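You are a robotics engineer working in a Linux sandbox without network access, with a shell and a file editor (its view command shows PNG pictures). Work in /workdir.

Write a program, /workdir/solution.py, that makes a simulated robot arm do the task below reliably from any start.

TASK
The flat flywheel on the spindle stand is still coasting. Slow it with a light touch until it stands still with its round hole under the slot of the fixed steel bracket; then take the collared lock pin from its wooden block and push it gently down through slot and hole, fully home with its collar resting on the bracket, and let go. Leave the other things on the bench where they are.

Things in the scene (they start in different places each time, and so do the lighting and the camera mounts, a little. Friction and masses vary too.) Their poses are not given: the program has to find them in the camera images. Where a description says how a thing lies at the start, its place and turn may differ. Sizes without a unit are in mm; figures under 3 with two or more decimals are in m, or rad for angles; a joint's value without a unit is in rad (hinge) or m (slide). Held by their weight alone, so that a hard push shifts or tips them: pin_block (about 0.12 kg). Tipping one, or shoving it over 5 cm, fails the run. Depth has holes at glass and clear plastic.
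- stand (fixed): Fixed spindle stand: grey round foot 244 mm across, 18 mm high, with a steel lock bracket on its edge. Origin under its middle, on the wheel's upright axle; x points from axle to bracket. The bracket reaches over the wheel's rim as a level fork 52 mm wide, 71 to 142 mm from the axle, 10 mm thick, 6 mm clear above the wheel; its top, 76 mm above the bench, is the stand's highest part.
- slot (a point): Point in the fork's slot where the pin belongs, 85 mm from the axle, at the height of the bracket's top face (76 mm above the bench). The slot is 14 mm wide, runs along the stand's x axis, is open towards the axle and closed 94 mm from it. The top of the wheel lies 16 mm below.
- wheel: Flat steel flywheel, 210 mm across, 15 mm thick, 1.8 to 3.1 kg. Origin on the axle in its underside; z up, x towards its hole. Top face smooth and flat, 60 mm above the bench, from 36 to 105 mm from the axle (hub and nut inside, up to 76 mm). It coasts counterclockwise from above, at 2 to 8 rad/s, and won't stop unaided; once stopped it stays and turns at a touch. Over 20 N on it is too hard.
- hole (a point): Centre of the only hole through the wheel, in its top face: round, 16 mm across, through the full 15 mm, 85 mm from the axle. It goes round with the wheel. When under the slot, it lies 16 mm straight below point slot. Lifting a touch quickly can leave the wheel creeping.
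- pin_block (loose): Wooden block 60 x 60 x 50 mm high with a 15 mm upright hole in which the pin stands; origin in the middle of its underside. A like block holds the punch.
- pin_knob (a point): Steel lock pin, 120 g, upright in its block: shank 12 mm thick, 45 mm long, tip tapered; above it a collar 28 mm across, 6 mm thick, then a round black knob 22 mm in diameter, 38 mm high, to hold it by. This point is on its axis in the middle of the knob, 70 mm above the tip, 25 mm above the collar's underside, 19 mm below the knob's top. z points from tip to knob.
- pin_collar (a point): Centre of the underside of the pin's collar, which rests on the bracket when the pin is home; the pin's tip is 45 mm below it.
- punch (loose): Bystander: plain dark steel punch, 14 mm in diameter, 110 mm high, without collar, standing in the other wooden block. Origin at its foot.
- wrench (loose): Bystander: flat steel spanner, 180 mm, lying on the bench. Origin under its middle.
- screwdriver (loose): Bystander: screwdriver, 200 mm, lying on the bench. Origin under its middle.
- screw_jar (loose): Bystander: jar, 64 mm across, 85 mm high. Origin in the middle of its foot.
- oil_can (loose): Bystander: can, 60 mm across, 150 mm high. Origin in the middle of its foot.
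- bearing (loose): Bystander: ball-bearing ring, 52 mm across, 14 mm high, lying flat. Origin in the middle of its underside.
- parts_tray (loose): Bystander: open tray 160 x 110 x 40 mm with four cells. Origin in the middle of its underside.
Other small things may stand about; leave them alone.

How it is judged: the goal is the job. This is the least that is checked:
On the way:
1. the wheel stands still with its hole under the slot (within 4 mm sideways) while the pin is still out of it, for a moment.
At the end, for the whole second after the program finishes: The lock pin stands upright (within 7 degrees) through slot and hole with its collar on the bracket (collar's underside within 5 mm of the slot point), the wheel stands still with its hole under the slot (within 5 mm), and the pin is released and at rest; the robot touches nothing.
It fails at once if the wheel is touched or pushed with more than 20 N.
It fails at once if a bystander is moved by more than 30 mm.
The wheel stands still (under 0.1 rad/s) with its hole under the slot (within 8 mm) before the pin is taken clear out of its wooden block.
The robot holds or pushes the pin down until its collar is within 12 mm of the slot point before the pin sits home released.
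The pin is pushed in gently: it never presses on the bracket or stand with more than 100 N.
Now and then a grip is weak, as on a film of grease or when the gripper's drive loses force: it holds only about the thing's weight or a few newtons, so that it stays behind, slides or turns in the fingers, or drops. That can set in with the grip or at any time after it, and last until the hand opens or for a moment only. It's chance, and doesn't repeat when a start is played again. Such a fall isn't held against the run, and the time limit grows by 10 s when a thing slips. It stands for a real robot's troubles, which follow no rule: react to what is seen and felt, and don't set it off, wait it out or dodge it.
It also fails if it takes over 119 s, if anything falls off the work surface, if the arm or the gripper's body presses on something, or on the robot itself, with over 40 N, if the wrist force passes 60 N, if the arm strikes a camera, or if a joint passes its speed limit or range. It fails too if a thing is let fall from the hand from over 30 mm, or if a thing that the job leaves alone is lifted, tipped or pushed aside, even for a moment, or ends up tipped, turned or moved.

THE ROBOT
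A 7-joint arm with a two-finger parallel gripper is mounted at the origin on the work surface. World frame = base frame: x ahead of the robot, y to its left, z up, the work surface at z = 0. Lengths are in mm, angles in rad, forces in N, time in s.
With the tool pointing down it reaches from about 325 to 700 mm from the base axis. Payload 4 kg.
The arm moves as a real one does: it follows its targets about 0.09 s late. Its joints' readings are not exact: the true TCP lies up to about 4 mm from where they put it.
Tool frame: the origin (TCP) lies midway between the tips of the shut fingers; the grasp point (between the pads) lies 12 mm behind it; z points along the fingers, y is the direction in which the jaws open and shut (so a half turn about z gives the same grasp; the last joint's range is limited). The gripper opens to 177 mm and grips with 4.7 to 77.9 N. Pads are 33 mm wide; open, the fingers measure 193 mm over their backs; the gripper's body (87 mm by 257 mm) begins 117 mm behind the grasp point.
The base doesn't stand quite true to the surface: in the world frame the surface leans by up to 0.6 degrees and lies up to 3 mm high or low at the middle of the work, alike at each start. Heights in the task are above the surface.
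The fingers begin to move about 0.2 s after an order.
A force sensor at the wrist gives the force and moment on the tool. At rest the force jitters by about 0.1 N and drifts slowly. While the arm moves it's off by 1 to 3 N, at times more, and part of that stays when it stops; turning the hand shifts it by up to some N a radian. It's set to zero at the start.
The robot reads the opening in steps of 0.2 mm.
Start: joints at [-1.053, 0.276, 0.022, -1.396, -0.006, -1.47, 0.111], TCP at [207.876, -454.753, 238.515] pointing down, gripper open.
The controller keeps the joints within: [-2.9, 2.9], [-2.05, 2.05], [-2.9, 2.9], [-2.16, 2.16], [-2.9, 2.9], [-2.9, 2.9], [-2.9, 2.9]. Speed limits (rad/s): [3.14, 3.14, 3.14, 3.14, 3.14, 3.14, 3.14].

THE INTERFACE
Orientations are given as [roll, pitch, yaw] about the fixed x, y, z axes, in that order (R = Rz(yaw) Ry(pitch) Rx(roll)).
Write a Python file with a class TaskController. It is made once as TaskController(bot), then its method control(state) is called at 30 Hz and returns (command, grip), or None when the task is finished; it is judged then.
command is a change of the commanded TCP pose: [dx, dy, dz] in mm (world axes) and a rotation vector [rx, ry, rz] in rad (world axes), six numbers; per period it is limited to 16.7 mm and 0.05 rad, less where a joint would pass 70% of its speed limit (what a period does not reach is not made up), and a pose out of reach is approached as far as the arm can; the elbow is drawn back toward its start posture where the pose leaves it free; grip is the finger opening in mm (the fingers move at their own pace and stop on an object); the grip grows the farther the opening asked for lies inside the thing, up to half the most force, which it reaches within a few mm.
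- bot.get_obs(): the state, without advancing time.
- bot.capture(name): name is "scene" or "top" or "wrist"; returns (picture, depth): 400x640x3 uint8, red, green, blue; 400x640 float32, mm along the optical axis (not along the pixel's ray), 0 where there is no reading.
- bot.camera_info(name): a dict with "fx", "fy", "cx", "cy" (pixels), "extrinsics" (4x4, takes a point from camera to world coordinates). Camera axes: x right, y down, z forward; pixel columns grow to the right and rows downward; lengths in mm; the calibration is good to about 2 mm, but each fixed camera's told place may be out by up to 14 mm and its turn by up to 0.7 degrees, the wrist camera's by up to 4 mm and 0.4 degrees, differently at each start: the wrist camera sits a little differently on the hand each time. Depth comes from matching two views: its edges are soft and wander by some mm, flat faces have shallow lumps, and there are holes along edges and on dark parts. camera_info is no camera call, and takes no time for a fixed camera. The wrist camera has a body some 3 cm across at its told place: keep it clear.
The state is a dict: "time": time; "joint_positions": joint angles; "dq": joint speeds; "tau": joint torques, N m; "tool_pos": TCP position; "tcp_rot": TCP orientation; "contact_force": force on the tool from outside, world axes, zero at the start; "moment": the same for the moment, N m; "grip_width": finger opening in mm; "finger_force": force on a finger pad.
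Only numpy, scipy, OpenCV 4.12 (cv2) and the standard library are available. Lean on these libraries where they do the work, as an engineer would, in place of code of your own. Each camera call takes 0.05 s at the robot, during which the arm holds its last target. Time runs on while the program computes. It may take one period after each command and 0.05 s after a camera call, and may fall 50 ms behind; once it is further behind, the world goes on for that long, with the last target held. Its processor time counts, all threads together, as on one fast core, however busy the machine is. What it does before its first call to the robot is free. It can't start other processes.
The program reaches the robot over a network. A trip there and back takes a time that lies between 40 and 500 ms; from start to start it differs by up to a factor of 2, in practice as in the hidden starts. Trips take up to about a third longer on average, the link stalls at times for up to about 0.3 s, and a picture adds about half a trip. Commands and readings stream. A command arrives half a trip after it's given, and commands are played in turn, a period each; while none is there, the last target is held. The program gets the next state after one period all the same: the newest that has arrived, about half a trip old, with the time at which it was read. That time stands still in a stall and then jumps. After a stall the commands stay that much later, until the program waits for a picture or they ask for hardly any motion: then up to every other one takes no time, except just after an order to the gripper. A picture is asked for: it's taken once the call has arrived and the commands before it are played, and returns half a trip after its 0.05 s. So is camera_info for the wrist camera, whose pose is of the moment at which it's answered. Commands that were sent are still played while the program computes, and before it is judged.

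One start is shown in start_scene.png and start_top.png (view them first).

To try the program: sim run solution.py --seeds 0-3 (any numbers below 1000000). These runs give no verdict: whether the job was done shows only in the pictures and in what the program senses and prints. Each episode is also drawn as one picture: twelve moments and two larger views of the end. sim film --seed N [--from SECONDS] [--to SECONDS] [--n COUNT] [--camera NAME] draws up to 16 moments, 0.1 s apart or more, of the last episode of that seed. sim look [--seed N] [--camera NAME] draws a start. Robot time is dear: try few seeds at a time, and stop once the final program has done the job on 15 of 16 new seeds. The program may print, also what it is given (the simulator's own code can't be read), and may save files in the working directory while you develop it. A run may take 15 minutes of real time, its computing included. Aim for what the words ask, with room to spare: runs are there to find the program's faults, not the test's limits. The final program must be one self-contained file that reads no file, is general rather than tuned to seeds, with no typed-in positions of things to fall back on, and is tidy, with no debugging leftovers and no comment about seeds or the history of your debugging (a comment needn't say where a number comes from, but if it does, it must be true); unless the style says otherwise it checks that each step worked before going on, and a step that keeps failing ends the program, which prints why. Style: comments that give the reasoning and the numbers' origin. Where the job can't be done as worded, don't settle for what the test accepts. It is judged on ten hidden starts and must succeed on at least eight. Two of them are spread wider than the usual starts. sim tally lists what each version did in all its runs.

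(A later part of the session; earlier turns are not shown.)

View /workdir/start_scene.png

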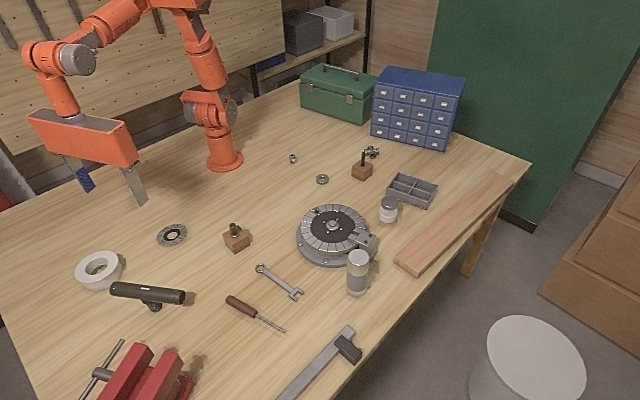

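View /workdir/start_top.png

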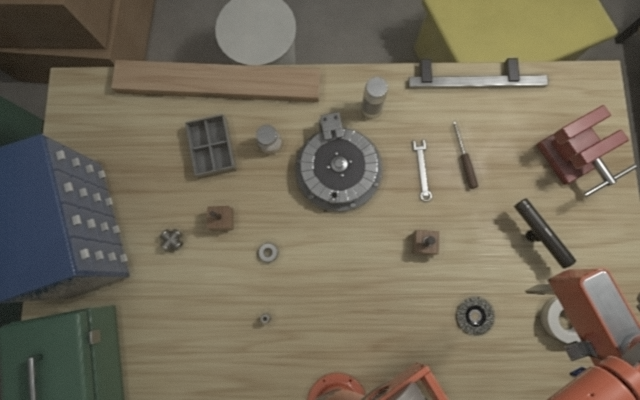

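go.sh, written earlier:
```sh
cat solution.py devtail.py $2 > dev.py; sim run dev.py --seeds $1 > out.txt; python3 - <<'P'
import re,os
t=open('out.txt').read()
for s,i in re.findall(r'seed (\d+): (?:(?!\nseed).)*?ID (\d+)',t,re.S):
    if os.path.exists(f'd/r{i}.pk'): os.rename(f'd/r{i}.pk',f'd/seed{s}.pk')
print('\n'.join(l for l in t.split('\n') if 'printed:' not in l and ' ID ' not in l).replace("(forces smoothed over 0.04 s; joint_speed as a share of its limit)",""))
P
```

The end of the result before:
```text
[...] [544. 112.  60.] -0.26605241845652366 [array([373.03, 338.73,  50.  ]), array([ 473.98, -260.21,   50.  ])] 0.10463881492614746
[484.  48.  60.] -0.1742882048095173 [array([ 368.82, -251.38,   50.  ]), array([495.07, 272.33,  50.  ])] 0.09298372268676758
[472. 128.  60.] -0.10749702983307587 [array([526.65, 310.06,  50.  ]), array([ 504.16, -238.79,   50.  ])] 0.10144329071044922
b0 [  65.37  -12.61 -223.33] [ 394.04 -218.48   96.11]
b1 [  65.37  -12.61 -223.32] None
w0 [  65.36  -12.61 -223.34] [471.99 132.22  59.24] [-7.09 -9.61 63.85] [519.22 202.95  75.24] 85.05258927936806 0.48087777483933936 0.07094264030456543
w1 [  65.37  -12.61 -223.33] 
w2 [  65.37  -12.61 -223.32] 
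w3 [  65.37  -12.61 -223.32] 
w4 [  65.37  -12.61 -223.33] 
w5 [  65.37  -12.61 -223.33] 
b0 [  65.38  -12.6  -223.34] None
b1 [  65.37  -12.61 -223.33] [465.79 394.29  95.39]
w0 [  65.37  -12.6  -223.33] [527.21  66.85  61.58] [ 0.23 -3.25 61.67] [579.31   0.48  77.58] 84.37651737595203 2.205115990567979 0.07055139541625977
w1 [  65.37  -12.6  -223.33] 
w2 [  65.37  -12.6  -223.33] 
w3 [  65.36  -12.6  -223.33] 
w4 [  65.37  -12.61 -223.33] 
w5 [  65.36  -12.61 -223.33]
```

```bash
cd /workdir; bash go.sh 0-1; cat > lg.py <<'E'
import pickle,sys,numpy as np
np.set_printoptions(suppress=True,precision=2,linewidth=200)
D=pickle.load(open(f'd/seed{sys.argv[1]}.pk','rb')); a,b,k=float(sys.argv[2]),float(sys.argv[3]),int(sys.argv[4])
last=None
for i,(n,t,st,g,f0) in enumerate(D['log']):
    if a<=st['time']<=b and ((k and i%k==0) or n[:-1]!=last): print(f"{st['time']:.2f}",'/'.join(x[:10] for x in n[-4:] if x!='step'),t,st['tool_pos']-t,st['contact_force']-f0,round(st['finger_force'],1),round(st['grip_width'],1))
    last=n[:-1]
E
```

```text
seed 0: ran (114.87 s, 0.42 s of it while the program computed)
  peaks : {'wrist_N': 24.49, 'joint_speed': 0.42}
    [ 17.9 s] the hole is -119.7 mm from the slot
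    [ 26.1 s] the wheel still turns
    [ 35.0 s] the hole is -147.5 mm from the slot
    [ 48.3 s] the wheel still turns
    [ 56.7 s] the hole is -241.9 mm from the slot
    [ 70.6 s] the wheel still turns
    [ 78.9 s] the hole is 203.3 mm from the slot
    [ 93.3 s] the wheel still turns
    [101.4 s] the hole is 197.0 mm from the slot
    [113.4 s] giving up: the wheel won't come to rest with its hole under the slot
seed 1: ran (96.97 s, 0.43 s of it while the program computed)
  peaks : {'wrist_N': 20.37, 'joint_speed': 0.45}
    [ 19.4 s] the hole is -204.9 mm from the slot
    [ 33.9 s] the wheel still turns
    [ 43.3 s] the hole is 191.7 mm from the slot
    [ 58.5 s] the hole is -48.7 mm from the slot
    [ 67.5 s] the hole is 0.1 mm from the slot
    [ 69.1 s] the hole is -0.5 mm from the slot
    [ 92.6 s] stopped [0.26668356 0.05374466 0.28123739]
    [ 95.4 s] knob [ 0.98695646  0.45451079 43.92882679]
    [ 95.4 s] done: the pin is home
seed 0 drawn, picture: /workdir/pics/film_12_0.png
seed 1 drawn, picture: /workdir/pics/film_12_1.png
2 run
```

```bash
cd /workdir; python3 lg.py 0 8 26.5 3; python3 lg.py 1 44 57 3; python3 lg.py 1 57 99 0
```

```bash
cd /workdir; python3 lg.py 1 60 67 3;python3 lg.py 1 75 95 6
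```

```text
8.07 brake/touch_down/move [469.48  71.15  97.62] [37.83 -1.99 42.49] [-1.37  0.78  0.29] 0.0 148.9
8.16 brake/touch_down/move [465.17  71.35  92.93] [29.06 -0.83 32.46] [-1.1   0.03  0.02] 0.0 130.7
8.20 brake/touch_down/wait [465.17  71.35  92.93] [22.54 -0.41 25.57] [-1.67  0.5   0.13] 0.0 122.3
8.25 brake/touch_down/wait [465.17  71.35  92.93] [15.28 -0.05 17.85] [-1.   -0.38 -0.37] 0.0 112.3
8.37 brake/touch_down/wait [465.17  71.35  92.93] [2.04 0.25 4.37] [-1.58 -0.64 -0.94] 0.0 89.1
8.45 brake/touch_down/wait [465.17  71.35  92.93] [-2.16  0.24  0.56] [-1.72  0.15 -0.38] 0.0 72.3
8.53 touch_down/go/move [465.17  71.35  92.48] [-0.31  0.42  0.68] [-0.99  0.38 -0.07] 0.0 55.8
8.56 touch_down/go/move [465.17  71.35  91.23] [0.62 0.52 1.92] [ 1.18  0.34 -0.89] 0.0 50.7
8.67 touch_down/go/move [465.17  71.35  84.28] [0.68 0.32 8.86] [-1.05 -0.01  0.07] 0.0 29.0
8.75 touch_down/go/move [465.17  71.35  75.9 ] [ 0.69  0.11 17.22] [-0.56  0.22  0.15] 0.0 12.3
8.87 touch_down/go/move [465.17  71.35  70.39] [ 0.72 -0.19 21.23] [-1.15  0.21  0.53] 0.0 1.1
8.93 brake/touch_down/go/settle [465.17  71.35  69.93] [ 1.03 -0.18 18.04] [-1.43  0.14  0.87] 0.0 0.5
8.97 brake/touch_down/go/settle [465.17  71.35  69.93] [ 0.87 -0.25 15.3 ] [-1.22 -0.53  0.89] 0.0 0.5
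9.07 brake/touch_down/go/settle [465.17  71.35  69.93] [ 0.31 -0.59  6.64] [-1.23 -0.29 -0.12] 0.0 0.5
9.15 brake/touch_down/go/settle [465.17  71.35  69.93] [-0.04 -0.91  1.95] [-0.6   0.22 -0.32] 0.0 0.5
9.25 brake/touch_down/go/settle [465.17  71.35  69.93] [ 0.09 -0.93  0.51] [-0.83  0.06  0.33] 0.0 0.5
9.36 brake/touch_down/go/settle [465.17  71.35  69.93] [ 0.18 -0.42  0.34] [-0.69  0.31  0.3 ] 0.0 0.5
9.39 brake/touch_down/wait [465.17  71.35  69.93] [ 0.19 -0.3   0.3 ] [-0.86  0.26  0.34] 0.0 0.5
9.45 brake/touch_down/wait [465.17  71.35  69.93] [ 0.18 -0.13  0.26] [-0.79  0.16  0.25] 0.0 0.5
9.53 brake/touch_down/creep_down [465.17  71.35  69.83] [0.17 0.05 0.3 ] [ 0.12 -0.08 -0.15] 0.0 0.5
9.56 brake/touch_down/creep_down [465.17  71.35  69.73] [0.17 0.1  0.39] [ 0.08  0.04 -0.01] 0.0 0.5
9.67 brake/touch_down/creep_down [465.17  71.35  69.43] [-0.07  0.19  0.51] [-0.18 -0.25  0.01] 0.0 0.5
9.75 brake/touch_down/creep_down [465.17  71.35  69.13] [-0.11  0.28  0.77] [-0.11 -0.3  -0.02] 0.0 0.5
9.87 brake/touch_down/creep_down [465.17  71.35  68.83] [-0.07  0.36  0.85] [-0.01 -0.19 -0.05] 0.0 0.5
9.94 brake/touch_down/creep_down [465.17  71.35  68.53] [-0.11  0.4   0.9 ] [-0.03 -0.15  0.06] 0.0 0.5
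10.07 brake/touch_down/creep_down [465.17  71.35  68.23] [-0.08  0.3   0.82] [-0.09 -0.21  0.09] 0.0 0.5
10.16 brake/touch_down/creep_down [465.17  71.35  67.93] [-0.05  0.18  0.86] [-0.02  0.05  0.11] 0.0 0.5
10.26 brake/touch_down/creep_down [465.17  71.35  67.63] [-0.03  0.11  0.87] [-0.18 -0.09  0.06] 0.0 0.5
10.36 brake/touch_down/creep_down [465.17  71.35  67.33] [-0.02  0.08  0.88] [ 0.   -0.3   0.15] 0.0 0.5
10.47 brake/touch_down/creep_down [465.17  71.35  67.04] [-0.01  0.05  0.85] [0.13 0.07 0.13] 0.0 0.5
10.57 brake/touch_down/creep_down [465.17  71.35  66.74] [-0.01  0.03  0.85] [-0.1  -0.14  0.07] 0.0 0.5
10.64 brake/touch_down/creep_down [465.17  71.35  66.46] [-0.01  0.02  0.9 ] [-0.03 -0.22  0.06] 0.0 0.5
10.77 brake/touch_down/creep_down [465.17  71.35  66.19] [-0.    0.01  0.8 ] [-0.14 -0.01  0.25] 0.0 0.5
10.87 brake/touch_down/creep_down [465.17  71.35  65.89] [-0.    0.01  0.81] [-0.11 -0.02  0.2 ] 0.0 0.5
10.93 brake/touch_down/creep_down [465.17  71.35  65.62] [-0.   0.   0.9] [-0.02 -0.06  0.03] 0.0 0.5
11.06 brake/touch_down/creep_down [465.17  71.35  65.32] [-0.   -0.    0.86] [ 0.05 -0.07  0.05] 0.0 0.5
11.16 brake/touch_down/creep_down [465.17  71.35  65.02] [-0.    0.    0.86] [-0.29  0.05 -0.06] 0.0 0.5
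11.27 brake/touch_down/creep_down [465.17  71.35  64.72] [-0.   -0.    0.85] [-0.25 -0.01 -0.04] 0.0 0.5
11.37 brake/touch_down/creep_down [465.17  71.35  64.42] [ 0.   -0.    0.86] [-0.38 -0.05 -0.1 ] 0.0 0.5
11.47 brake/touch_down/creep_down [465.17  71.35  64.12] [ 0.   -0.    0.86] [-0.31 -0.02 -0.31] 0.0 0.5
11.57 brake/touch_down/creep_down [465.17  71.35  63.83] [0.   0.   0.85] [-0.22  0.11 -0.14] 0.0 0.5
11.67 brake/touch_down/creep_down [465.17  71.35  63.53] [0.   0.   0.85] [-0.27 -0.08 -0.02] 0.0 0.5
11.77 brake/touch_down/creep_down [465.17  71.35  63.23] [-0.   -0.    0.85] [-0.15 -0.09 -0.12] 0.0 0.5
11.87 brake/touch_down/creep_down [465.17  71.35  62.93] [-0.   -0.    0.86] [-0.23 -0.07 -0.11] 0.0 0.5
11.95 brake/touch_down/creep_down [465.17  71.35  62.64] [-0.    0.01  0.9 ] [ 0.21 -0.02 -0.28] 0.0 0.5
12.07 brake/touch_down/creep_down [465.17  71.35  62.34] [-0.    0.    0.85] [ 0.17 -0.13 -0.23] 0.0 0.5
12.17 brake/touch_down/creep_down [465.17  71.35  62.04] [ 0.   -0.    0.85] [ 0.02 -0.02 -0.26] 0.0 0.5
12.25 brake/touch_down/creep_down [465.17  71.35  61.75] [0.  0.  0.9] [ 0.05  0.16 -0.17] 0.0 0.5
12.37 brake/touch_down/creep_down [465.17  71.35  61.45] [ 0.   -0.02  0.85] [-0.03  0.09  0.06] 0.1 0.5
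12.47 brake/touch_down/creep_down [465.17  71.35  61.22] [ 0.17 -0.37  0.9 ] [ 0.   -0.53  0.77] 0.4 0.5
12.50 brake/press [465.17  71.35  60.33] [ 0.22 -0.49  1.73] [ 0.24 -0.9   1.14] 0.6 0.5
12.55 brake/press [465.17  71.35  60.29] [ 0.3  -0.66  1.69] [ 0.22 -1.3   1.66] 0.8 0.5
12.64 brake/press [465.17  71.35  60.23] [ 0.62 -1.96  1.63] [ 0.25 -2.31  2.34] 1.2 0.5
12.76 brake/press [465.17  71.35  60.22] [ 0.73 -2.82  1.29] [-0.11 -1.32  4.72] 2.3 0.5
12.86 brake/press [465.17  71.35  60.29] [ 0.41 -1.39  0.88] [-0.09 -1.55  6.93] 3.5 0.5
12.97 brake/press [465.17  71.35  60.39] [0.23 1.08 0.64] [-0.03 -0.    8.03] 3.9 0.5
13.06 brake/press [465.17  71.35  60.51] [0.14 2.22 0.52] [ 0.08 -0.33  7.69] 3.9 0.5
13.16 brake/press [465.17  71.35  60.63] [0.13 2.48 0.4 ] [ 0.03 -0.27  7.86] 3.9 0.5
13.26 brake/press [465.17  71.35  60.75] [0.18 2.03 0.28] [-0.19 -0.27  7.82] 4.0 0.5
13.37 brake/press [465.17  71.35  60.86] [0.25 1.33 0.16] [-0.43 -0.09  7.96] 4.0 0.5
13.47 brake/press [465.17  71.35  60.99] [0.22 0.9  0.05] [-0.71  0.13  8.04] 4.0 0.5
13.57 brake/press [465.17  71.35  61.1 ] [ 0.17  0.93 -0.07] [-0.63 -0.2   7.95] 4.0 0.5
13.67 brake/press [465.17  71.35  61.22] [ 0.16  1.12 -0.2 ] [-0.43  0.09  7.98] 4.1 0.5
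13.77 brake/press [465.17  71.35  61.34] [ 0.17  1.13 -0.31] [-0.32 -0.1   8.03] 4.0 0.5
13.87 brake/press [465.17  71.35  61.46] [ 0.17  1.17 -0.44] [-0.37 -0.07  8.06] 4.1 0.5
13.97 brake/press [465.17  71.35  61.59] [ 0.17  1.2  -0.56] [-0.45 -0.11  8.1 ] 4.1 0.5
14.05 brake/press [465.17  71.35  61.71] [ 0.17  1.22 -0.68] [-0.45 -0.    8.04] 4.1 0.5
14.15 brake/press [465.17  71.35  61.83] [ 0.17  1.26 -0.81] [-0.37  0.07  8.08] 4.1 0.5
14.26 brake/press [465.17  71.35  61.95] [ 0.18  1.3  -0.93] [-0.35 -0.11  8.03] 4.1 0.5
14.36 brake/press [465.17  71.35  62.07] [ 0.18  1.33 -1.05] [-0.36 -0.1   8.02] 4.1 0.5
14.46 brake/press [465.17  71.35  62.2 ] [ 0.18  1.37 -1.18] [-0.26 -0.17  8.07] 4.1 0.5
14.57 brake/press [465.17  71.35  62.32] [ 0.19  1.4  -1.31] [-0.29 -0.19  8.23] 4.1 0.5
14.67 brake/press [465.17  71.35  62.45] [ 0.19  1.36 -1.43] [-0.3  -0.12  8.17] 4.1 0.5
14.77 brake/press [465.17  71.35  62.57] [ 0.19  1.31 -1.56] [-0.21 -0.08  8.11] 4.1 0.5
14.84 brake/press [465.17  71.35  62.69] [ 0.19  1.32 -1.68] [-0.33 -0.15  8.08] 4.1 0.5
14.95 brake/press [465.17  71.35  62.81] [ 0.19  1.33 -1.8 ] [-0.33 -0.09  8.02] 4.1 0.5
14.98 brake/lift_off [465.17  71.35  63.01] [ 0.19  1.33 -2.  ] [-0.34 -0.07  8.09] 4.1 0.5
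15.06 brake/lift_off [465.17  71.35  63.41] [ 0.19  1.33 -2.4 ] [-0.15  0.07  8.01] 4.1 0.5
15.17 brake/lift_off [465.17  71.35  64.01] [ 0.17  1.34 -3.  ] [-0.   -0.05  8.  ] 4.0 0.5
15.24 brake/lift_off [465.17  71.35  64.61] [ 0.17  1.34 -3.59] [0.59 0.   7.77] 3.9 0.5
15.36 brake/lift_off [465.17  71.35  65.21] [ 0.08  1.31 -4.13] [ 1.36 -0.31  6.89] 3.6 0.5
15.46 brake/lift_off [465.17  71.35  65.81] [ 0.12  1.32 -4.51] [ 1.85 -0.1   5.61] 2.9 0.5
15.57 brake/lift_off [465.17  71.35  66.41] [ 0.09  1.4  -4.8 ] [ 2.75 -0.03  2.91] 1.6 0.5
15.66 brake/lift_off [465.17  71.35  67.01] [-1.6   1.16 -4.85] [1.23 0.   0.24] 0.4 0.5
15.70 brake/lift_off/move [465.17  71.35  67.66] [-2.48  0.98 -5.25] [ 0.02  0.17 -0.09] 0.0 0.5
15.75 brake/lift_off/move [465.17  71.35  72.12] [-2.8   0.9  -9.22] [ 0.14 -0.03 -0.42] 0.0 0.5
15.87 brake/lift_off/move [465.17  71.35  82.92] [ -1.62   0.81 -18.13] [-0.07  0.3  -0.24] 0.0 0.5
15.96 brake/lift_off/move [465.17  71.35  92.57] [ -1.14   0.67 -26.34] [ 0.01  0.36 -0.85] 0.0 0.5
16.07 go_to_look/go/move [465.59  71.22  95.63] [ -1.49   0.58 -22.83] [ 0.16 -0.19 -0.82] 0.0 0.5
16.15 go_to_look/go/move [471.08  69.52 103.76] [ -6.24   2.18 -21.68] [ 0.28  0.03 -0.6 ] 0.0 0.5
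16.27 go_to_look/go/move [481.04  66.44 118.52] [-15.35   5.12 -25.33] [ 0.07 -0.3   0.89] 0.0 0.5
16.36 go_to_look/go/move [493.03  62.74 136.29] [-27.13   8.36 -39.82] [-0.64 -0.2  -1.03] 0.0 0.5
16.40 go_to_look/go/move [504.62  59.15 153.46] [-37.82  11.28 -54.68] [-1.26 -0.26 -1.18] 0.0 0.5
16.57 go_to_look/go/move [513.36  56.45 166.41] [-32.19   9.27 -46.49] [-0.41 -0.07  2.08] 0.0 17.4
16.65 go_to_look/go/move [516.82  55.38 171.54] [-30.72   8.68 -44.55] [-0.53  0.24 -3.01] 0.0 33.5
16.68 align_whee/go_to_look/go/settle [516.82  55.38 171.54] [-29.55   7.53 -39.73] [-3.12  0.03 -1.99] 0.0 40.2
16.77 align_whee/go_to_look/go/settle [516.82  55.38 171.54] [-18.08   5.18 -24.53] [-0.48  0.1  -0.01] 0.0 56.7
16.85 align_whee/go_to_look/go/settle [516.82  55.38 171.54] [ -8.14   2.63 -10.57] [ 0.43 -0.2   0.82] 0.0 73.5
16.97 align_whee/go_to_look/go/settle [516.82  55.38 171.54] [-0.43  0.09  0.87] [ 0.22 -0.37  0.89] 0.0 96.8
17.05 align_whee/go_to_look/go/settle [516.82  55.38 171.54] [ 0.16 -0.27  1.8 ] [ 0.12 -0.14  0.09] 0.0 113.5
17.13 align_whee/go_to_look/go/settle [516.82  55.38 171.54] [-0.21 -0.17  1.05] [-0.09  0.09  0.  ] 0.0 130.1
17.27 align_whee/go_to_look/go/settle [516.82  55.38 171.54] [-0.22 -0.09  0.36] [-0.1  -0.04 -0.33] 0.0 139.4
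17.29 turn_wheel/touch_down/move [516.41  55.79 171.01] [ 0.19 -0.48  0.82] [-0.12 -0.18 -0.31] 0.0 139.7
17.98 turn_wheel/touch_down/move [513.44  58.81 167.11] [ 3.28 -3.45  4.4 ] [-0.24 -0.14 -0.35] 0.0 140.1
18.07 turn_wheel/touch_down/move [504.75  67.65 155.7 ] [ 11.97 -12.29  15.81] [-0.13 -0.21 -0.36] 0.0 140.1
18.18 turn_wheel/touch_down/move [492.86  79.74 140.1 ] [ 23.87 -24.22  31.37] [-0.2  -0.33  0.15] 0.0 140.1
18.27 turn_wheel/touch_down/move [479.91  92.92 123.1 ] [ 34.29 -35.16  42.71] [ 0.94 -1.21  0.11] 0.0 140.1
18.38 turn_wheel/touch_down/move [468.03 105.01 107.5 ] [ 35.72 -37.09  44.19] [0.73 0.11 1.12] 0.0 126.1
18.46 turn_wheel/touch_down/move [459.33 113.85  96.09] [ 34.26 -35.72  42.58] [-0.61 -0.19 -0.58] 0.0 110.2
18.57 turn_wheel/touch_down/move [455.96 117.28  91.67] [ 23.73 -24.55  28.61] [-0.78  0.18  0.17] 0.0 87.1
18.60 align_whee/turn_wheel/touch_down/wait [455.96 117.28  91.67] [ 20.58 -21.4   24.57] [-1.28  0.61 -0.59] 0.0 82.0
18.68 align_whee/turn_wheel/touch_down/wait [455.96 117.28  91.67] [ 11.84 -12.32  13.64] [-0.27  0.11 -0.73] 0.0 67.1
18.73 touch_down/go/move [455.96 117.28  91.31] [ 6.26 -5.68  7.47] [-1.19  1.39 -0.6 ] 0.0 55.4
18.77 touch_down/go/move [455.96 117.28  90.31] [ 3.9  -2.94  5.6 ] [-0.83  0.89 -0.55] 0.0 48.7
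18.85 touch_down/go/move [455.96 117.28  84.41] [ 0.65 -0.19  7.62] [-0.91  0.35 -0.8 ] 0.0 32.0
18.97 touch_down/go/move [455.96 117.28  76.27] [ 0.37  0.83 15.02] [-0.18 -0.23 -0.13] 0.0 8.7
19.07 touch_down/go/move [455.96 117.28  68.58] [ 0.62  1.16 21.71] [-0.37 -0.29  0.08] 0.0 1.0
19.17 touch_down/go/move [455.96 117.28  64.02] [ 0.95  0.76 21.58] [-0.44 -0.06  0.56] 0.0 0.5
19.24 turn_wheel/touch_down/go/settle [455.96 117.28  63.67] [ 0.62  0.49 15.74] [-1.01  0.16  0.17] 0.0 0.5
19.27 turn_wheel/touch_down/go/settle [455.96 117.28  63.67] [ 0.51  0.42 13.55] [-0.92 -0.03 -0.32] 0.0 0.5
19.38 turn_wheel/touch_down/go/settle [455.96 117.28  63.67] [0.07 0.16 4.97] [-0.71 -0.24 -1.07] 0.0 0.5
19.47 turn_wheel/touch_down/go/settle [455.96 117.28  63.67] [-0.17  0.03  0.88] [-0.56 -0.01 -0.65] 0.0 0.5
19.57 align_whee/turn_wheel/touch_down/wait [455.96 117.28  63.67] [0.05 0.03 0.17] [0.02 0.22 0.09] 0.0 0.5
19.66 align_whee/turn_wheel/touch_down/wait [455.96 117.28  63.67] [-0.04 -0.01  0.08] [-0.22  0.38  0.16] 0.0 0.5
19.71 turn_wheel/touch_down/creep_down [455.96 117.28  63.57] [-0.11 -0.03  0.13] [-0.07 -0.08  0.14] 0.0 0.5
19.76 turn_wheel/touch_down/creep_down [455.96 117.28  63.37] [-0.17 -0.05  0.28] [-0.   -0.07 -0.05] 0.0 0.5
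19.87 turn_wheel/touch_down/creep_down [455.96 117.28  63.07] [-0.31 -0.08  0.46] [-0.07 -0.3  -0.01] 0.0 0.5
19.98 turn_wheel/touch_down/creep_down [455.96 117.28  62.77] [-0.44 -0.13  0.62] [-0.04 -0.24  0.05] 0.0 0.5
20.07 turn_wheel/touch_down/creep_down [455.96 117.28  62.47] [-0.42 -0.13  0.7 ] [ 0.12 -0.06 -0.09] 0.0 0.5
20.17 turn_wheel/touch_down/creep_down [455.96 117.28  62.17] [-0.3  -0.09  0.73] [-0.06 -0.07  0.08] 0.0 0.5
20.27 turn_wheel/touch_down/creep_down [455.96 117.28  61.87] [-0.18 -0.05  0.77] [-0.06 -0.22 -0.09] 0.0 0.5
20.34 turn_wheel/touch_down/creep_down [455.96 117.28  61.58] [-0.1  -0.03  0.9 ] [-0.01 -0.25 -0.01] 0.0 0.5
20.46 turn_wheel/touch_down/creep_down [455.96 117.28  61.3 ] [0.02 0.01 0.9 ] [-0.1  -0.22  0.05] 0.1 0.5
20.57 turn_wheel/touch_down/creep_down [455.96 117.28  61.07] [0.06 0.13 0.9 ] [-0.23 -0.06  0.73] 0.4 0.5
20.67 align_whee/turn_wheel/press [455.97 117.24  61.1 ] [0.07 0.25 0.71] [-0.25  0.17  1.19] 0.7 0.5
20.76 align_whee/turn_wheel/press [456.12 116.65  61.08] [-0.19  0.73  0.58] [-0.25  0.03  1.75] 1.0 0.5
20.87 align_whee/turn_wheel/press [456.45 115.38  61.08] [-0.68  1.81  0.44] [-0.35 -0.07  2.3 ] 1.2 0.5
20.98 align_whee/turn_wheel/press [456.94 113.43  61.1 ] [-1.19  3.72  0.36] [-0.4   0.14  2.6 ] 1.4 0.5
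21.07 align_whee/turn_wheel/press [457.57 110.83  61.13] [-1.97  6.07  0.22] [-1.04  0.48  3.14] 1.6 0.5
21.16 align_whee/turn_wheel/press [458.34 107.63  61.19] [-2.87  8.96  0.05] [-1.93  1.01  3.86] 2.0 0.5
21.27 align_whee/turn_wheel/press [459.2  103.86  61.3 ] [-3.96 11.89 -0.26] [-4.11  3.01  5.43] 2.8 0.5
21.34 align_whee/turn_wheel/press [460.15  99.58  61.43] [-4.78 14.59 -0.52] [-5.15  3.02  5.96] 3.0 0.5
21.47 align_whee/turn_wheel/press [461.15  94.86  61.61] [-5.28 15.65 -0.82] [-6.04  3.29  7.09] 3.8 0.5
21.57 align_whee/turn_wheel/press [462.16  89.77  61.8 ] [-5.97 17.27 -1.13] [-7.14  4.13  7.49] 4.1 0.5
21.67 align_whee/turn_wheel/press [463.18  84.38  62.04] [-6.99 18.48 -1.46] [-8.34  4.4   9.09] 4.9 0.5
21.76 align_whee/turn_wheel/press [464.17  78.78  62.33] [-7.9  19.52 -1.8 ] [-8.8   4.27 10.92] 5.5 0.5
21.88 align_whee/turn_wheel/press [465.1   73.04  62.65] [-8.91 18.89 -2.19] [-10.41   2.87  12.03] 6.1 0.5
21.98 align_whee/turn_wheel/press [465.97  67.27  63.  ] [-9.62 18.63 -2.57] [-11.18   2.47  12.5 ] 6.4 0.5
22.07 align_whee/turn_wheel/press [466.76  61.55  63.35] [-9.51 17.87 -2.7 ] [-10.33   0.94  11.96] 6.0 0.5
< truncated lines 150-222 >
...turn_wheel/touch_down/creep_down [421.57  71.51  61.34] [-0.08  0.14  0.9 ] [-0.27 -0.34  0.27] 0.3 0.5
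46.77 align_whee/turn_wheel/press [421.56  71.54  60.89] [-0.06  0.07  1.19] [-0.39 -0.42  1.11] 0.6 0.5
46.86 align_whee/turn_wheel/press [421.48  72.06  60.85] [ 0.01 -0.47  1.07] [-0.46 -0.46  1.7 ] 0.9 0.5
46.97 align_whee/turn_wheel/press [421.28  73.2   60.84] [ 0.13 -1.61  0.85] [-0.52 -0.55  2.87] 1.5 0.5
47.08 align_whee/turn_wheel/press [420.98  74.93  60.85] [ 0.35 -3.32  0.67] [-0.42 -0.3   3.61] 1.8 0.5
47.17 align_whee/turn_wheel/press [420.56  77.22  60.89] [ 0.67 -5.62  0.38] [-0.31 -0.35  4.6 ] 2.4 0.5
47.27 align_whee/turn_wheel/press [420.04  80.02  60.94] [ 1.1  -8.34  0.25] [-0.31 -0.66  5.15] 2.6 0.5
47.35 align_whee/turn_wheel/press [419.4   83.29  61.  ] [  1.47 -11.37   0.16] [-0.63 -1.3   5.72] 2.8 0.5
47.46 align_whee/turn_wheel/press [418.66  86.95  61.09] [  1.61 -14.32  -0.14] [-1.99 -2.75  7.47] 3.6 0.5
47.57 align_whee/turn_wheel/press [417.81  90.94  61.21] [  1.98 -17.79  -0.32] [-1.98 -2.68  7.36] 3.8 0.5
47.67 align_whee/turn_wheel/press [416.86  95.18  61.31] [  2.91 -21.81  -0.31] [-2.06 -3.99  7.61] 3.7 0.5
47.74 align_whee/turn_wheel/press [415.83  99.59  61.45] [  3.09 -25.08  -0.64] [-3.59 -4.98  8.96] 4.6 0.5
47.86 align_whee/turn_wheel/press [414.73 104.09  61.67] [  1.69 -26.23  -1.27] [-6.29 -5.82 11.77] 6.0 0.5
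47.96 align_whee/turn_wheel/press [413.57 108.59  61.95] [  0.96 -27.78  -1.79] [-7.64 -7.28 13.49] 7.0 0.5
48.02 align_whee/turn_wheel/press [412.39 113.01  62.28] [  0.89 -29.9   -2.15] [-8.85 -7.7  14.77] 7.4 0.5
48.15 align_whee/turn_wheel/press [411.2  117.26  62.62] [ -0.15 -28.9   -2.5 ] [-10.77  -7.66  15.42] 7.9 0.5
48.27 align_whee/turn_wheel/press [410.03 121.27  62.96] [ -0.77 -27.19  -2.76] [-11.57  -6.73  15.24] 7.9 0.5
48.37 align_whee/turn_wheel/press [408.92 124.97  63.3 ] [ -0.9  -25.27  -2.96] [-10.87  -5.83  14.51] 7.6 0.5
48.47 align_whee/turn_wheel/press [407.9  128.28  63.61] [ -0.85 -22.38  -3.09] [-10.03  -3.02  13.55] 6.9 0.5
48.52 align_whee/turn_wheel/press [406.98 131.15  63.9 ] [ -0.36 -22.09  -3.24] [-7.89 -2.77 12.31] 6.3 0.5
48.66 align_whee/turn_wheel/press [406.2  133.54  64.12] [ -0.6  -16.45  -3.28] [-5.12 -1.91  9.79] 5.2 0.5
48.75 align_whee/turn_wheel/press [405.59 135.39  64.28] [ -0.28 -11.61  -3.26] [-1.22  1.06  7.82] 4.0 0.5
48.87 align_whee/turn_wheel/press [405.16 136.67  64.41] [ 0.5  -7.93 -3.3 ] [-0.6   0.46  6.83] 3.4 0.5
48.94 align_whee/turn_wheel/press [404.92 137.37  64.5 ] [ 0.88 -6.78 -3.28] [ 0.07 -0.19  5.44] 2.9 0.5
49.07 align_whee/turn_wheel/press [404.88 137.51  64.55] [ 1.   -4.61 -3.05] [2.46 0.01 3.42] 1.7 0.5
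49.17 align_whee/turn_wheel/press [404.88 137.51  64.54] [ 0.44 -3.66 -2.66] [ 0.64 -0.82  1.4 ] 0.8 0.5
49.27 align_whee/turn_wheel/press [404.88 137.51  64.47] [-0.88 -2.05 -2.11] [-0.57  0.12 -0.28] 0.0 0.5
49.37 align_whee/turn_wheel/press [404.88 137.51  64.38] [-0.94 -0.67 -1.35] [-0.27 -0.08 -0.51] 0.0 0.5
49.46 align_whee/turn_wheel/lift_off [404.88 137.51  64.52] [-0.69  0.46 -0.9 ] [-0.24 -0.24 -0.46] 0.0 0.5
49.50 turn_wheel/lift_off/move [404.88 137.51  65.17] [-0.64  0.85 -1.38] [-0.25  0.02 -0.31] 0.0 0.5
49.56 turn_wheel/lift_off/move [404.88 137.51  69.63] [-0.62  1.1  -5.65] [-0.27  0.01 -0.27] 0.0 0.5
49.67 turn_wheel/lift_off/move [404.88 137.51  80.42] [ -0.47   1.07 -16.21] [-0.34 -0.12 -0.29] 0.0 0.5
49.77 turn_wheel/lift_off/move [404.88 137.51  90.08] [ -0.29   0.68 -25.73] [-0.27 -0.33 -0.17] 0.0 0.5
49.84 turn_wheel/touch_down/move [405.07 136.77  92.51] [ -0.36   1.2  -28.03] [-0.04 -0.23 -0.24] 0.0 0.5
49.97 turn_wheel/touch_down/move [407.49 127.19  92.45] [ -3.2   10.19 -23.15] [-0.85  0.23 -0.7 ] 0.0 0.5
50.06 turn_wheel/touch_down/move [411.67 110.66  92.34] [ -6.81  26.65 -13.47] [-0.45  0.34 -0.33] 0.0 0.5
50.17 turn_wheel/touch_down/move [416.29  92.39  92.22] [-10.82  45.22  -2.57] [-0.11  0.23  0.65] 0.0 0.5
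50.27 turn_wheel/touch_down/move [420.03  77.6   92.12] [-14.75  60.07   0.64] [-0.52  0.99  0.06] 0.0 0.5
50.36 turn_wheel/touch_down/move [421.57  71.51  92.08] [-14.81  59.21   0.85] [-0.56  0.91 -0.05] 0.0 0.5
50.40 touch_down/go/move [421.57  71.51  91.72] [-13.29  52.99   1.41] [-0.51  0.72  0.56] 0.0 0.5
50.47 touch_down/go/move [421.57  71.51  89.17] [-10.18  41.15   4.55] [-0.18  0.18  0.68] 0.0 0.5
50.56 touch_down/go/move [421.57  71.51  82.22] [-5.83 23.64 11.38] [-0.29  0.21 -0.01] 0.0 0.5
50.64 touch_down/go/move [421.57  71.51  73.93] [-2.17  8.34 19.24] [ 0.86 -0.71 -0.29] 0.0 0.5
50.75 touch_down/go/move [421.57  71.51  66.99] [ 0.1  -3.74 25.91] [ 0.29 -1.66 -0.16] 0.0 0.5
50.84 touch_down/go/move [421.57  71.51  64.08] [ 0.39 -2.57 27.45] [-0.37 -1.44  0.26] 0.0 0.5
50.86 turn_wheel/touch_down/go/settle [421.57  71.51  64.08] [ 0.82 -1.25 26.88] [ 0.03 -1.19  0.76] 0.0 0.5
50.97 turn_wheel/touch_down/go/settle [421.57  71.51  64.08] [ 1.58  1.89 19.66] [0.05 0.55 0.55] 0.0 0.5
51.05 turn_wheel/touch_down/go/settle [421.57  71.51  64.08] [ 0.96  0.51 12.38] [-0.25 -0.05 -0.28] 0.0 0.5
51.17 turn_wheel/touch_down/go/settle [421.57  71.51  64.08] [ 0.33 -0.25  3.66] [-0.46  0.26 -0.79] 0.0 0.5
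51.26 turn_wheel/touch_down/go/settle [421.57  71.51  64.08] [ 0.03 -0.17  0.44] [-0.24  0.17 -1.01] 0.0 0.5
51.37 align_whee/turn_wheel/touch_down/wait [421.57  71.51  64.08] [0.15 0.1  0.02] [ 0.03 -0.03 -0.23] 0.0 0.5
51.47 align_whee/turn_wheel/touch_down/wait [421.57  71.51  64.08] [ 0.    0.25 -0.14] [-0.18  0.12 -0.27] 0.0 0.5
51.48 turn_wheel/touch_down/creep_down [421.57  71.51  63.98] [-0.02  0.27 -0.06] [ 0.01  0.03 -0.04] 0.0 0.5
51.56 turn_wheel/touch_down/creep_down [421.57  71.51  63.78] [-0.14  0.35  0.03] [-0.04 -0.08 -0.13] 0.0 0.5
51.67 turn_wheel/touch_down/creep_down [421.57  71.51  63.48] [-0.29  0.45  0.19] [-0.   -0.11  0.04] 0.0 0.5
51.77 turn_wheel/touch_down/creep_down [421.57  71.51  63.18] [-0.31  0.36  0.41] [ 0.22  0.25 -0.03] 0.0 0.5
51.87 turn_wheel/touch_down/creep_down [421.57  71.51  62.88] [-0.31  0.19  0.66] [ 0.18 -0.14  0.09] 0.0 0.5
51.98 turn_wheel/touch_down/creep_down [421.57  71.51  62.58] [-0.19  0.11  0.76] [-0.02  0.02  0.  ] 0.0 0.5
52.06 turn_wheel/touch_down/creep_down [421.57  71.51  62.28] [-0.16  0.06  0.89] [-0.05  0.   -0.16] 0.0 0.5
52.17 turn_wheel/touch_down/creep_down [421.57  71.51  62.05] [-0.1   0.03  0.9 ] [-0.06 -0.03  0.03] 0.0 0.5
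52.25 turn_wheel/touch_down/creep_down [421.57  71.51  61.91] [-0.06  0.02  0.9 ] [-0.05  0.04  0.05] 0.0 0.5
52.34 turn_wheel/touch_down/creep_down [421.57  71.51  61.73] [-0.03  0.03  0.9 ] [ 0.21 -0.06 -0.05] 0.0 0.5
52.48 turn_wheel/touch_down/creep_down [421.57  71.51  61.48] [0.03 0.03 0.9 ] [ 0.02 -0.1   0.01] 0.0 0.5
52.58 turn_wheel/touch_down/creep_down [421.57  71.51  61.32] [0.   0.06 0.9 ] [-0.11 -0.04  0.4 ] 0.2 0.5
52.67 turn_wheel/touch_down/creep_down [421.57  71.51  61.24] [ 0.11 -0.05  0.9 ] [-0.03 -0.34  0.99] 0.4 0.5
52.76 align_whee/turn_wheel/press [421.56  71.54  61.17] [ 0.16 -0.13  0.9 ] [-0.17 -0.18  1.18] 0.5 0.5
52.88 align_whee/turn_wheel/press [421.48  72.06  61.14] [ 0.22 -0.68  0.76] [-0.36 -0.24  1.87] 0.9 0.5
52.98 align_whee/turn_wheel/press [421.28  73.2   61.12] [ 0.4  -1.82  0.69] [-0.35 -0.39  2.39] 1.1 0.5
53.07 align_whee/turn_wheel/press [420.98  74.93  61.1 ] [ 0.65 -3.53  0.64] [-0.38 -0.43  2.49] 1.2 0.5
53.15 align_whee/turn_wheel/press [420.56  77.22  61.09] [ 1.   -5.77  0.6 ] [-0.26 -0.44  2.89] 1.4 0.5
53.26 align_whee/turn_wheel/press [420.04  80.02  61.09] [ 1.22 -8.34  0.53] [-0.18 -0.44  3.13] 1.6 0.5
53.38 align_whee/turn_wheel/press [419.4   83.29  61.1 ] [  1.43 -11.24   0.43] [-0.28 -1.17  3.88] 1.8 0.5
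53.45 align_whee/turn_wheel/press [418.66  86.95  61.13] [  1.72 -14.29   0.24] [-1.43 -2.33  5.16] 2.4 0.5
53.57 align_whee/turn_wheel/press [417.81  90.94  61.21] [  1.55 -17.11  -0.14] [-3.01 -2.65  6.62] 3.4 0.5
53.67 align_whee/turn_wheel/press [416.86  95.18  61.29] [  2.37 -21.19  -0.1 ] [-2.25 -2.93  6.14] 3.1 0.5
53.75 align_whee/turn_wheel/press [415.83  99.59  61.39] [  3.07 -24.79  -0.26] [-4.02 -5.39  7.63] 3.8 0.5
53.87 align_whee/turn_wheel/press [414.73 104.09  61.57] [  2.01 -26.05  -0.99] [-6.67 -6.74 10.73] 5.5 0.5
53.97 align_whee/turn_wheel/press [413.57 108.59  61.82] [  1.37 -27.49  -1.53] [-7.9  -7.04 12.79] 6.6 0.5
54.08 align_whee/turn_wheel/press [412.39 113.01  62.12] [  0.65 -28.05  -1.93] [-9.87 -7.75 14.1 ] 7.3 0.5
54.16 align_whee/turn_wheel/press [411.2  117.26  62.45] [  0.58 -28.97  -2.25] [-10.88  -7.79  14.61] 7.5 0.5
54.27 align_whee/turn_wheel/press [410.03 121.27  62.78] [  0.18 -27.26  -2.5 ] [-11.28  -6.1   14.66] 7.6 0.5
54.36 align_whee/turn_wheel/press [408.92 124.97  63.12] [  0.31 -26.24  -2.74] [-10.32  -6.12  14.24] 7.4 0.5
54.47 align_whee/turn_wheel/press [407.9  128.28  63.42] [  0.21 -22.75  -2.87] [-9.38 -2.92 12.73] 6.6 0.5
54.58 align_whee/turn_wheel/press [406.98 131.15  63.67] [  0.33 -19.55  -2.87] [-6.83 -2.96 10.64] 5.6 0.5
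54.67 align_whee/turn_wheel/press [406.2  133.54  63.86] [  0.37 -15.29  -2.93] [-3.63 -2.04  8.99] 4.6 0.5
54.75 align_whee/turn_wheel/press [405.59 135.39  64.01] [  0.78 -11.46  -2.93] [-1.17  0.41  7.15] 3.7 0.5
54.87 align_whee/turn_wheel/press [405.16 136.67  64.12] [ 1.67 -7.25 -2.97] [-0.64  0.39  5.95] 3.1 0.5
54.97 align_whee/turn_wheel/press [404.92 137.37  64.17] [ 2.05 -5.56 -2.79] [2.12 0.1  3.27] 1.9 0.5
55.08 align_whee/turn_wheel/press [404.88 137.51  64.17] [ 1.87 -4.35 -2.46] [1.88 0.47 1.93] 1.1 0.5
55.17 align_whee/turn_wheel/press [404.88 137.51  64.13] [ 0.7  -3.21 -2.07] [0.06 0.24 0.5 ] 0.4 0.5
55.27 align_whee/turn_wheel/press [404.88 137.51  64.05] [-0.62 -1.7  -1.57] [-0.08  0.44 -0.  ] 0.0 0.5
55.38 align_whee/turn_wheel/press [404.88 137.51  63.97] [-1.   -0.47 -1.04] [-0.18  0.16 -0.18] 0.0 0.5
55.46 align_whee/turn_wheel/lift_off [404.88 137.51  64.12] [-0.76  0.43 -0.77] [-0.21  0.19 -0.08] 0.0 0.5
55.49 turn_wheel/lift_off/move [404.88 137.51  64.77] [-0.67  0.69 -1.31] [-0.22  0.15 -0.17] 0.0 0.5
55.58 turn_wheel/lift_off/move [404.88 137.51  69.23] [-0.46  0.89 -5.53] [-0.08  0.34 -0.06] 0.0 0.5
55.67 turn_wheel/lift_off/move [404.88 137.51  80.02] [ -0.28   0.75 -16.13] [-0.22  0.26 -0.02] 0.0 0.5
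55.76 turn_wheel/lift_off/move [404.88 137.51  89.68] [ -0.15   0.46 -25.66] [-0.24  0.2  -0.02] 0.0 0.5
55.88 go_to_look/go/move [405.4  137.44  92.64] [ -0.65   0.28 -28.31] [-0.22  0.2  -0.52] 0.0 0.5
55.97 go_to_look/go/move [412.46 136.51  99.58] [ -8.19   0.8  -31.39] [-0.3   0.31 -1.25] 0.0 0.5
56.08 go_to_look/go/move [425.58 134.79 112.48] [-20.67   2.51 -33.1 ] [-0.2   0.11 -0.08] 0.0 0.5
56.14 go_to_look/go/move [441.95 132.64 128.58] [-36.64   4.87 -42.12] [-0.15  0.09  0.41] 0.0 0.5
56.23 go_to_look/go/move [458.78 130.43 145.14] [-53.22   7.3  -53.39] [ 0.07 -0.25  0.96] 0.0 0.5
56.38 go_to_look/go/move [473.29 128.53 159.42] [-61.95  10.25 -59.27] [-1.05  0.55 -1.1 ] 0.0 0.7
56.44 go_to_look/go/move [482.68 127.3  168.65] [-62.99  10.43 -59.83] [-0.83 -0.3  -0.07] 0.0 8.5
56.57 align_whee/go_to_look/go/settle [484.71 127.03 170.65] [-45.3    8.17 -42.28] [-0.58 -0.71 -0.78] 0.0 31.8
56.67 align_whee/go_to_look/go/settle [484.71 127.03 170.65] [-26.98   5.57 -24.28] [ 0.1   0.05 -0.29] 0.0 53.5
56.76 align_whee/go_to_look/go/settle [484.71 127.03 170.65] [-14.3    2.95 -11.96] [0.63 0.29 0.39] 0.0 70.0
56.87 align_whee/go_to_look/go/settle [484.71 127.03 170.65] [-2.3  -1.99 -0.73] [ 0.83 -0.52  1.63] 0.0 91.8
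56.98 align_whee/go_to_look/go/settle [484.71 127.03 170.65] [ 0.3  -0.95  1.78] [-0.04  0.12  0.19] 0.0 113.5
57.58 turn_wheel/touch_down/move [484.17 126.98 170.08] [0.58 0.6  0.73] [-0.08  0.3   0.04] 0.0 140.1
59.16 align_whee/turn_wheel/touch_down/wait [409.98 119.49  91.66] [43.69  4.67 45.73] [0.9  0.58 0.44] 0.0 105.3
59.40 touch_down/go/move [409.98 119.49  91.31] [6.78 2.16 8.19] [-1.29  0.57 -0.38] 0.0 57.1
59.86 turn_wheel/touch_down/go/settle [409.98 119.49  63.66] [ 0.87  0.21 26.5 ] [-0.2   0.01  0.76] 0.0 0.5
60.37 align_whee/turn_wheel/touch_down/wait [409.98 119.49  63.66] [ 0.16 -0.2   0.17] [-0.14 -0.16  0.03] 0.0 0.5
60.49 turn_wheel/touch_down/creep_down [409.98 119.49  63.56] [ 0.02 -0.14  0.17] [-0.02 -0.15  0.05] 0.0 0.5
61.62 align_whee/turn_wheel/press [409.99 119.47  61.48] [0.26 0.1  0.51] [-0.08  0.1   1.37] 0.6 0.5
63.83 align_whee/turn_wheel/lift_off [417.58  89.38  62.5 ] [-0.54 -0.52 -0.22] [0.61 0.41 0.23] 0.1 0.5
64.33 turn_wheel/lift_off/move [417.58  89.38  65.95] [-0.16 -0.49 -3.64] [ 0.53 -0.01  0.  ] 0.0 0.5
64.69 go_to_look/go/move [418.06  89.65  93.85] [ -0.76  -0.23 -29.18] [ 0.52  0.39 -0.14] 0.0 0.5
65.34 align_whee/go_to_look/go/settle [484.23 126.67 170.41] [-42.29 -24.73 -47.29] [ 0.5  -0.05 -0.35] 0.0 22.1
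66.04 align_whee/wait [484.23 126.67 170.41] [-0.07 -0.22  0.37] [ 0.03 -0.21 -0.  ] 0.0 139.7
67.03 go_to_look/go/move [484.6  126.63 170.53] [-0.34  0.41 -0.1 ] [ 0.04 -0.26  0.14] 0.0 140.1
67.54 align_whee/go_to_look/go/settle [484.96 126.59 170.65] [-0.46  0.29 -0.23] [-0.01 -0.21  0.25] 0.0 140.1
67.67 align_whee/wait [484.96 126.59 170.65] [-0.45  0.24 -0.23] [-0.07 -0.18  0.18] 0.0 140.1
68.64 find_pin_i/go/move [484.84 126.14 170.64] [-0.29  0.3  -0.27] [ 0.25 -0.17  0.17] 0.0 140.1
70.68 find_pin_i/go/settle [ 388.87 -218.97  164.68] [ 8.96 43.06  1.3 ] [ 1.67 -2.15 -0.12] 0.0 70.0
71.60 pick_uprig/go/move [ 388.94 -219.01  163.89] [ 0.4  -0.02  0.9 ] [ 1.48 -2.2   0.02] 0.0 70.0
72.56 pick_uprig/go/settle [ 393.3  -221.21  110.62] [-3.29  1.45 43.04] [ 1.01 -1.72  1.03] 0.0 70.0
73.08 pick_uprig/go/move [ 393.31 -221.21  110.17] [0.21 0.54 0.6 ] [ 1.3  -2.53  0.31] 0.0 70.0
74.12 pick_uprig/go/settle [ 393.88 -221.22   65.52] [ 0.26 -0.3  39.9 ] [ 1.1  -2.55  0.75] 0.0 60.5
74.65 pick_uprig/wait [ 393.88 -221.22   65.52] [ 0.15  0.27 -0.13] [ 1.27 -2.33 -0.19] 0.0 44.9
75.80 pick_uprig/move [ 393.88 -221.22   65.66] [-0.03 -0.04 -0.14] [ 1.35 -2.38  0.21] 38.9 21.3
77.47 pick_uprig/go/move [ 393.88 -221.22  121.19] [  0.05  -0.04 -14.71] [ 1.31 -2.41 -0.86] 38.9 21.3
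77.88 pick_uprig/go/settle [ 393.88 -221.22  160.52] [ -0.39   0.23 -38.82] [ 1.26 -1.93 -2.41] 38.9 21.3
78.38 insert/move [ 394.02 -220.75  160.52] [-0.19 -0.4   0.11] [ 1.08 -2.32 -1.13] 38.9 21.3
80.55 insert/go/move [523.16 204.05 159.85] [-17.32 -47.67   1.53] [ 1.47  0.27 -0.69] 38.9 21.3
80.86 insert/go/settle [523.16 204.05 141.04] [-2.46  0.82 20.12] [ 0.77  0.85 -1.53] 38.9 21.3
82.28 insert/wait [523.16 204.05 141.04] [-0.09  0.07 -0.04] [-0.02  0.07 -0.96] 38.9 21.3
82.88 insert/creep_down [523.16 204.05 140.71] [0.01 0.04 0.33] [-0.   -0.05 -0.03] 38.9 21.3
92.63 insert/wait [523.16 204.05  87.85] [0.27 0.05 2.47] [-0.53 -0.12  5.25] 38.9 21.3
93.61 insert/go/move [523.16 204.05  88.65] [ 0.6   0.63 -0.94] [ 0.21 -0.31  1.03] 0.0 54.8
94.12 insert/go/settle [523.16 204.05 150.04] [ -3.75  -1.85 -53.7 ] [ 0.47 -0.29  0.14] 0.0 60.0
94.93  [523.16 204.05 150.04] [-0.38 -0.15 -0.37] [ 0.41 -0.17  1.08] 0.0 60.0
```

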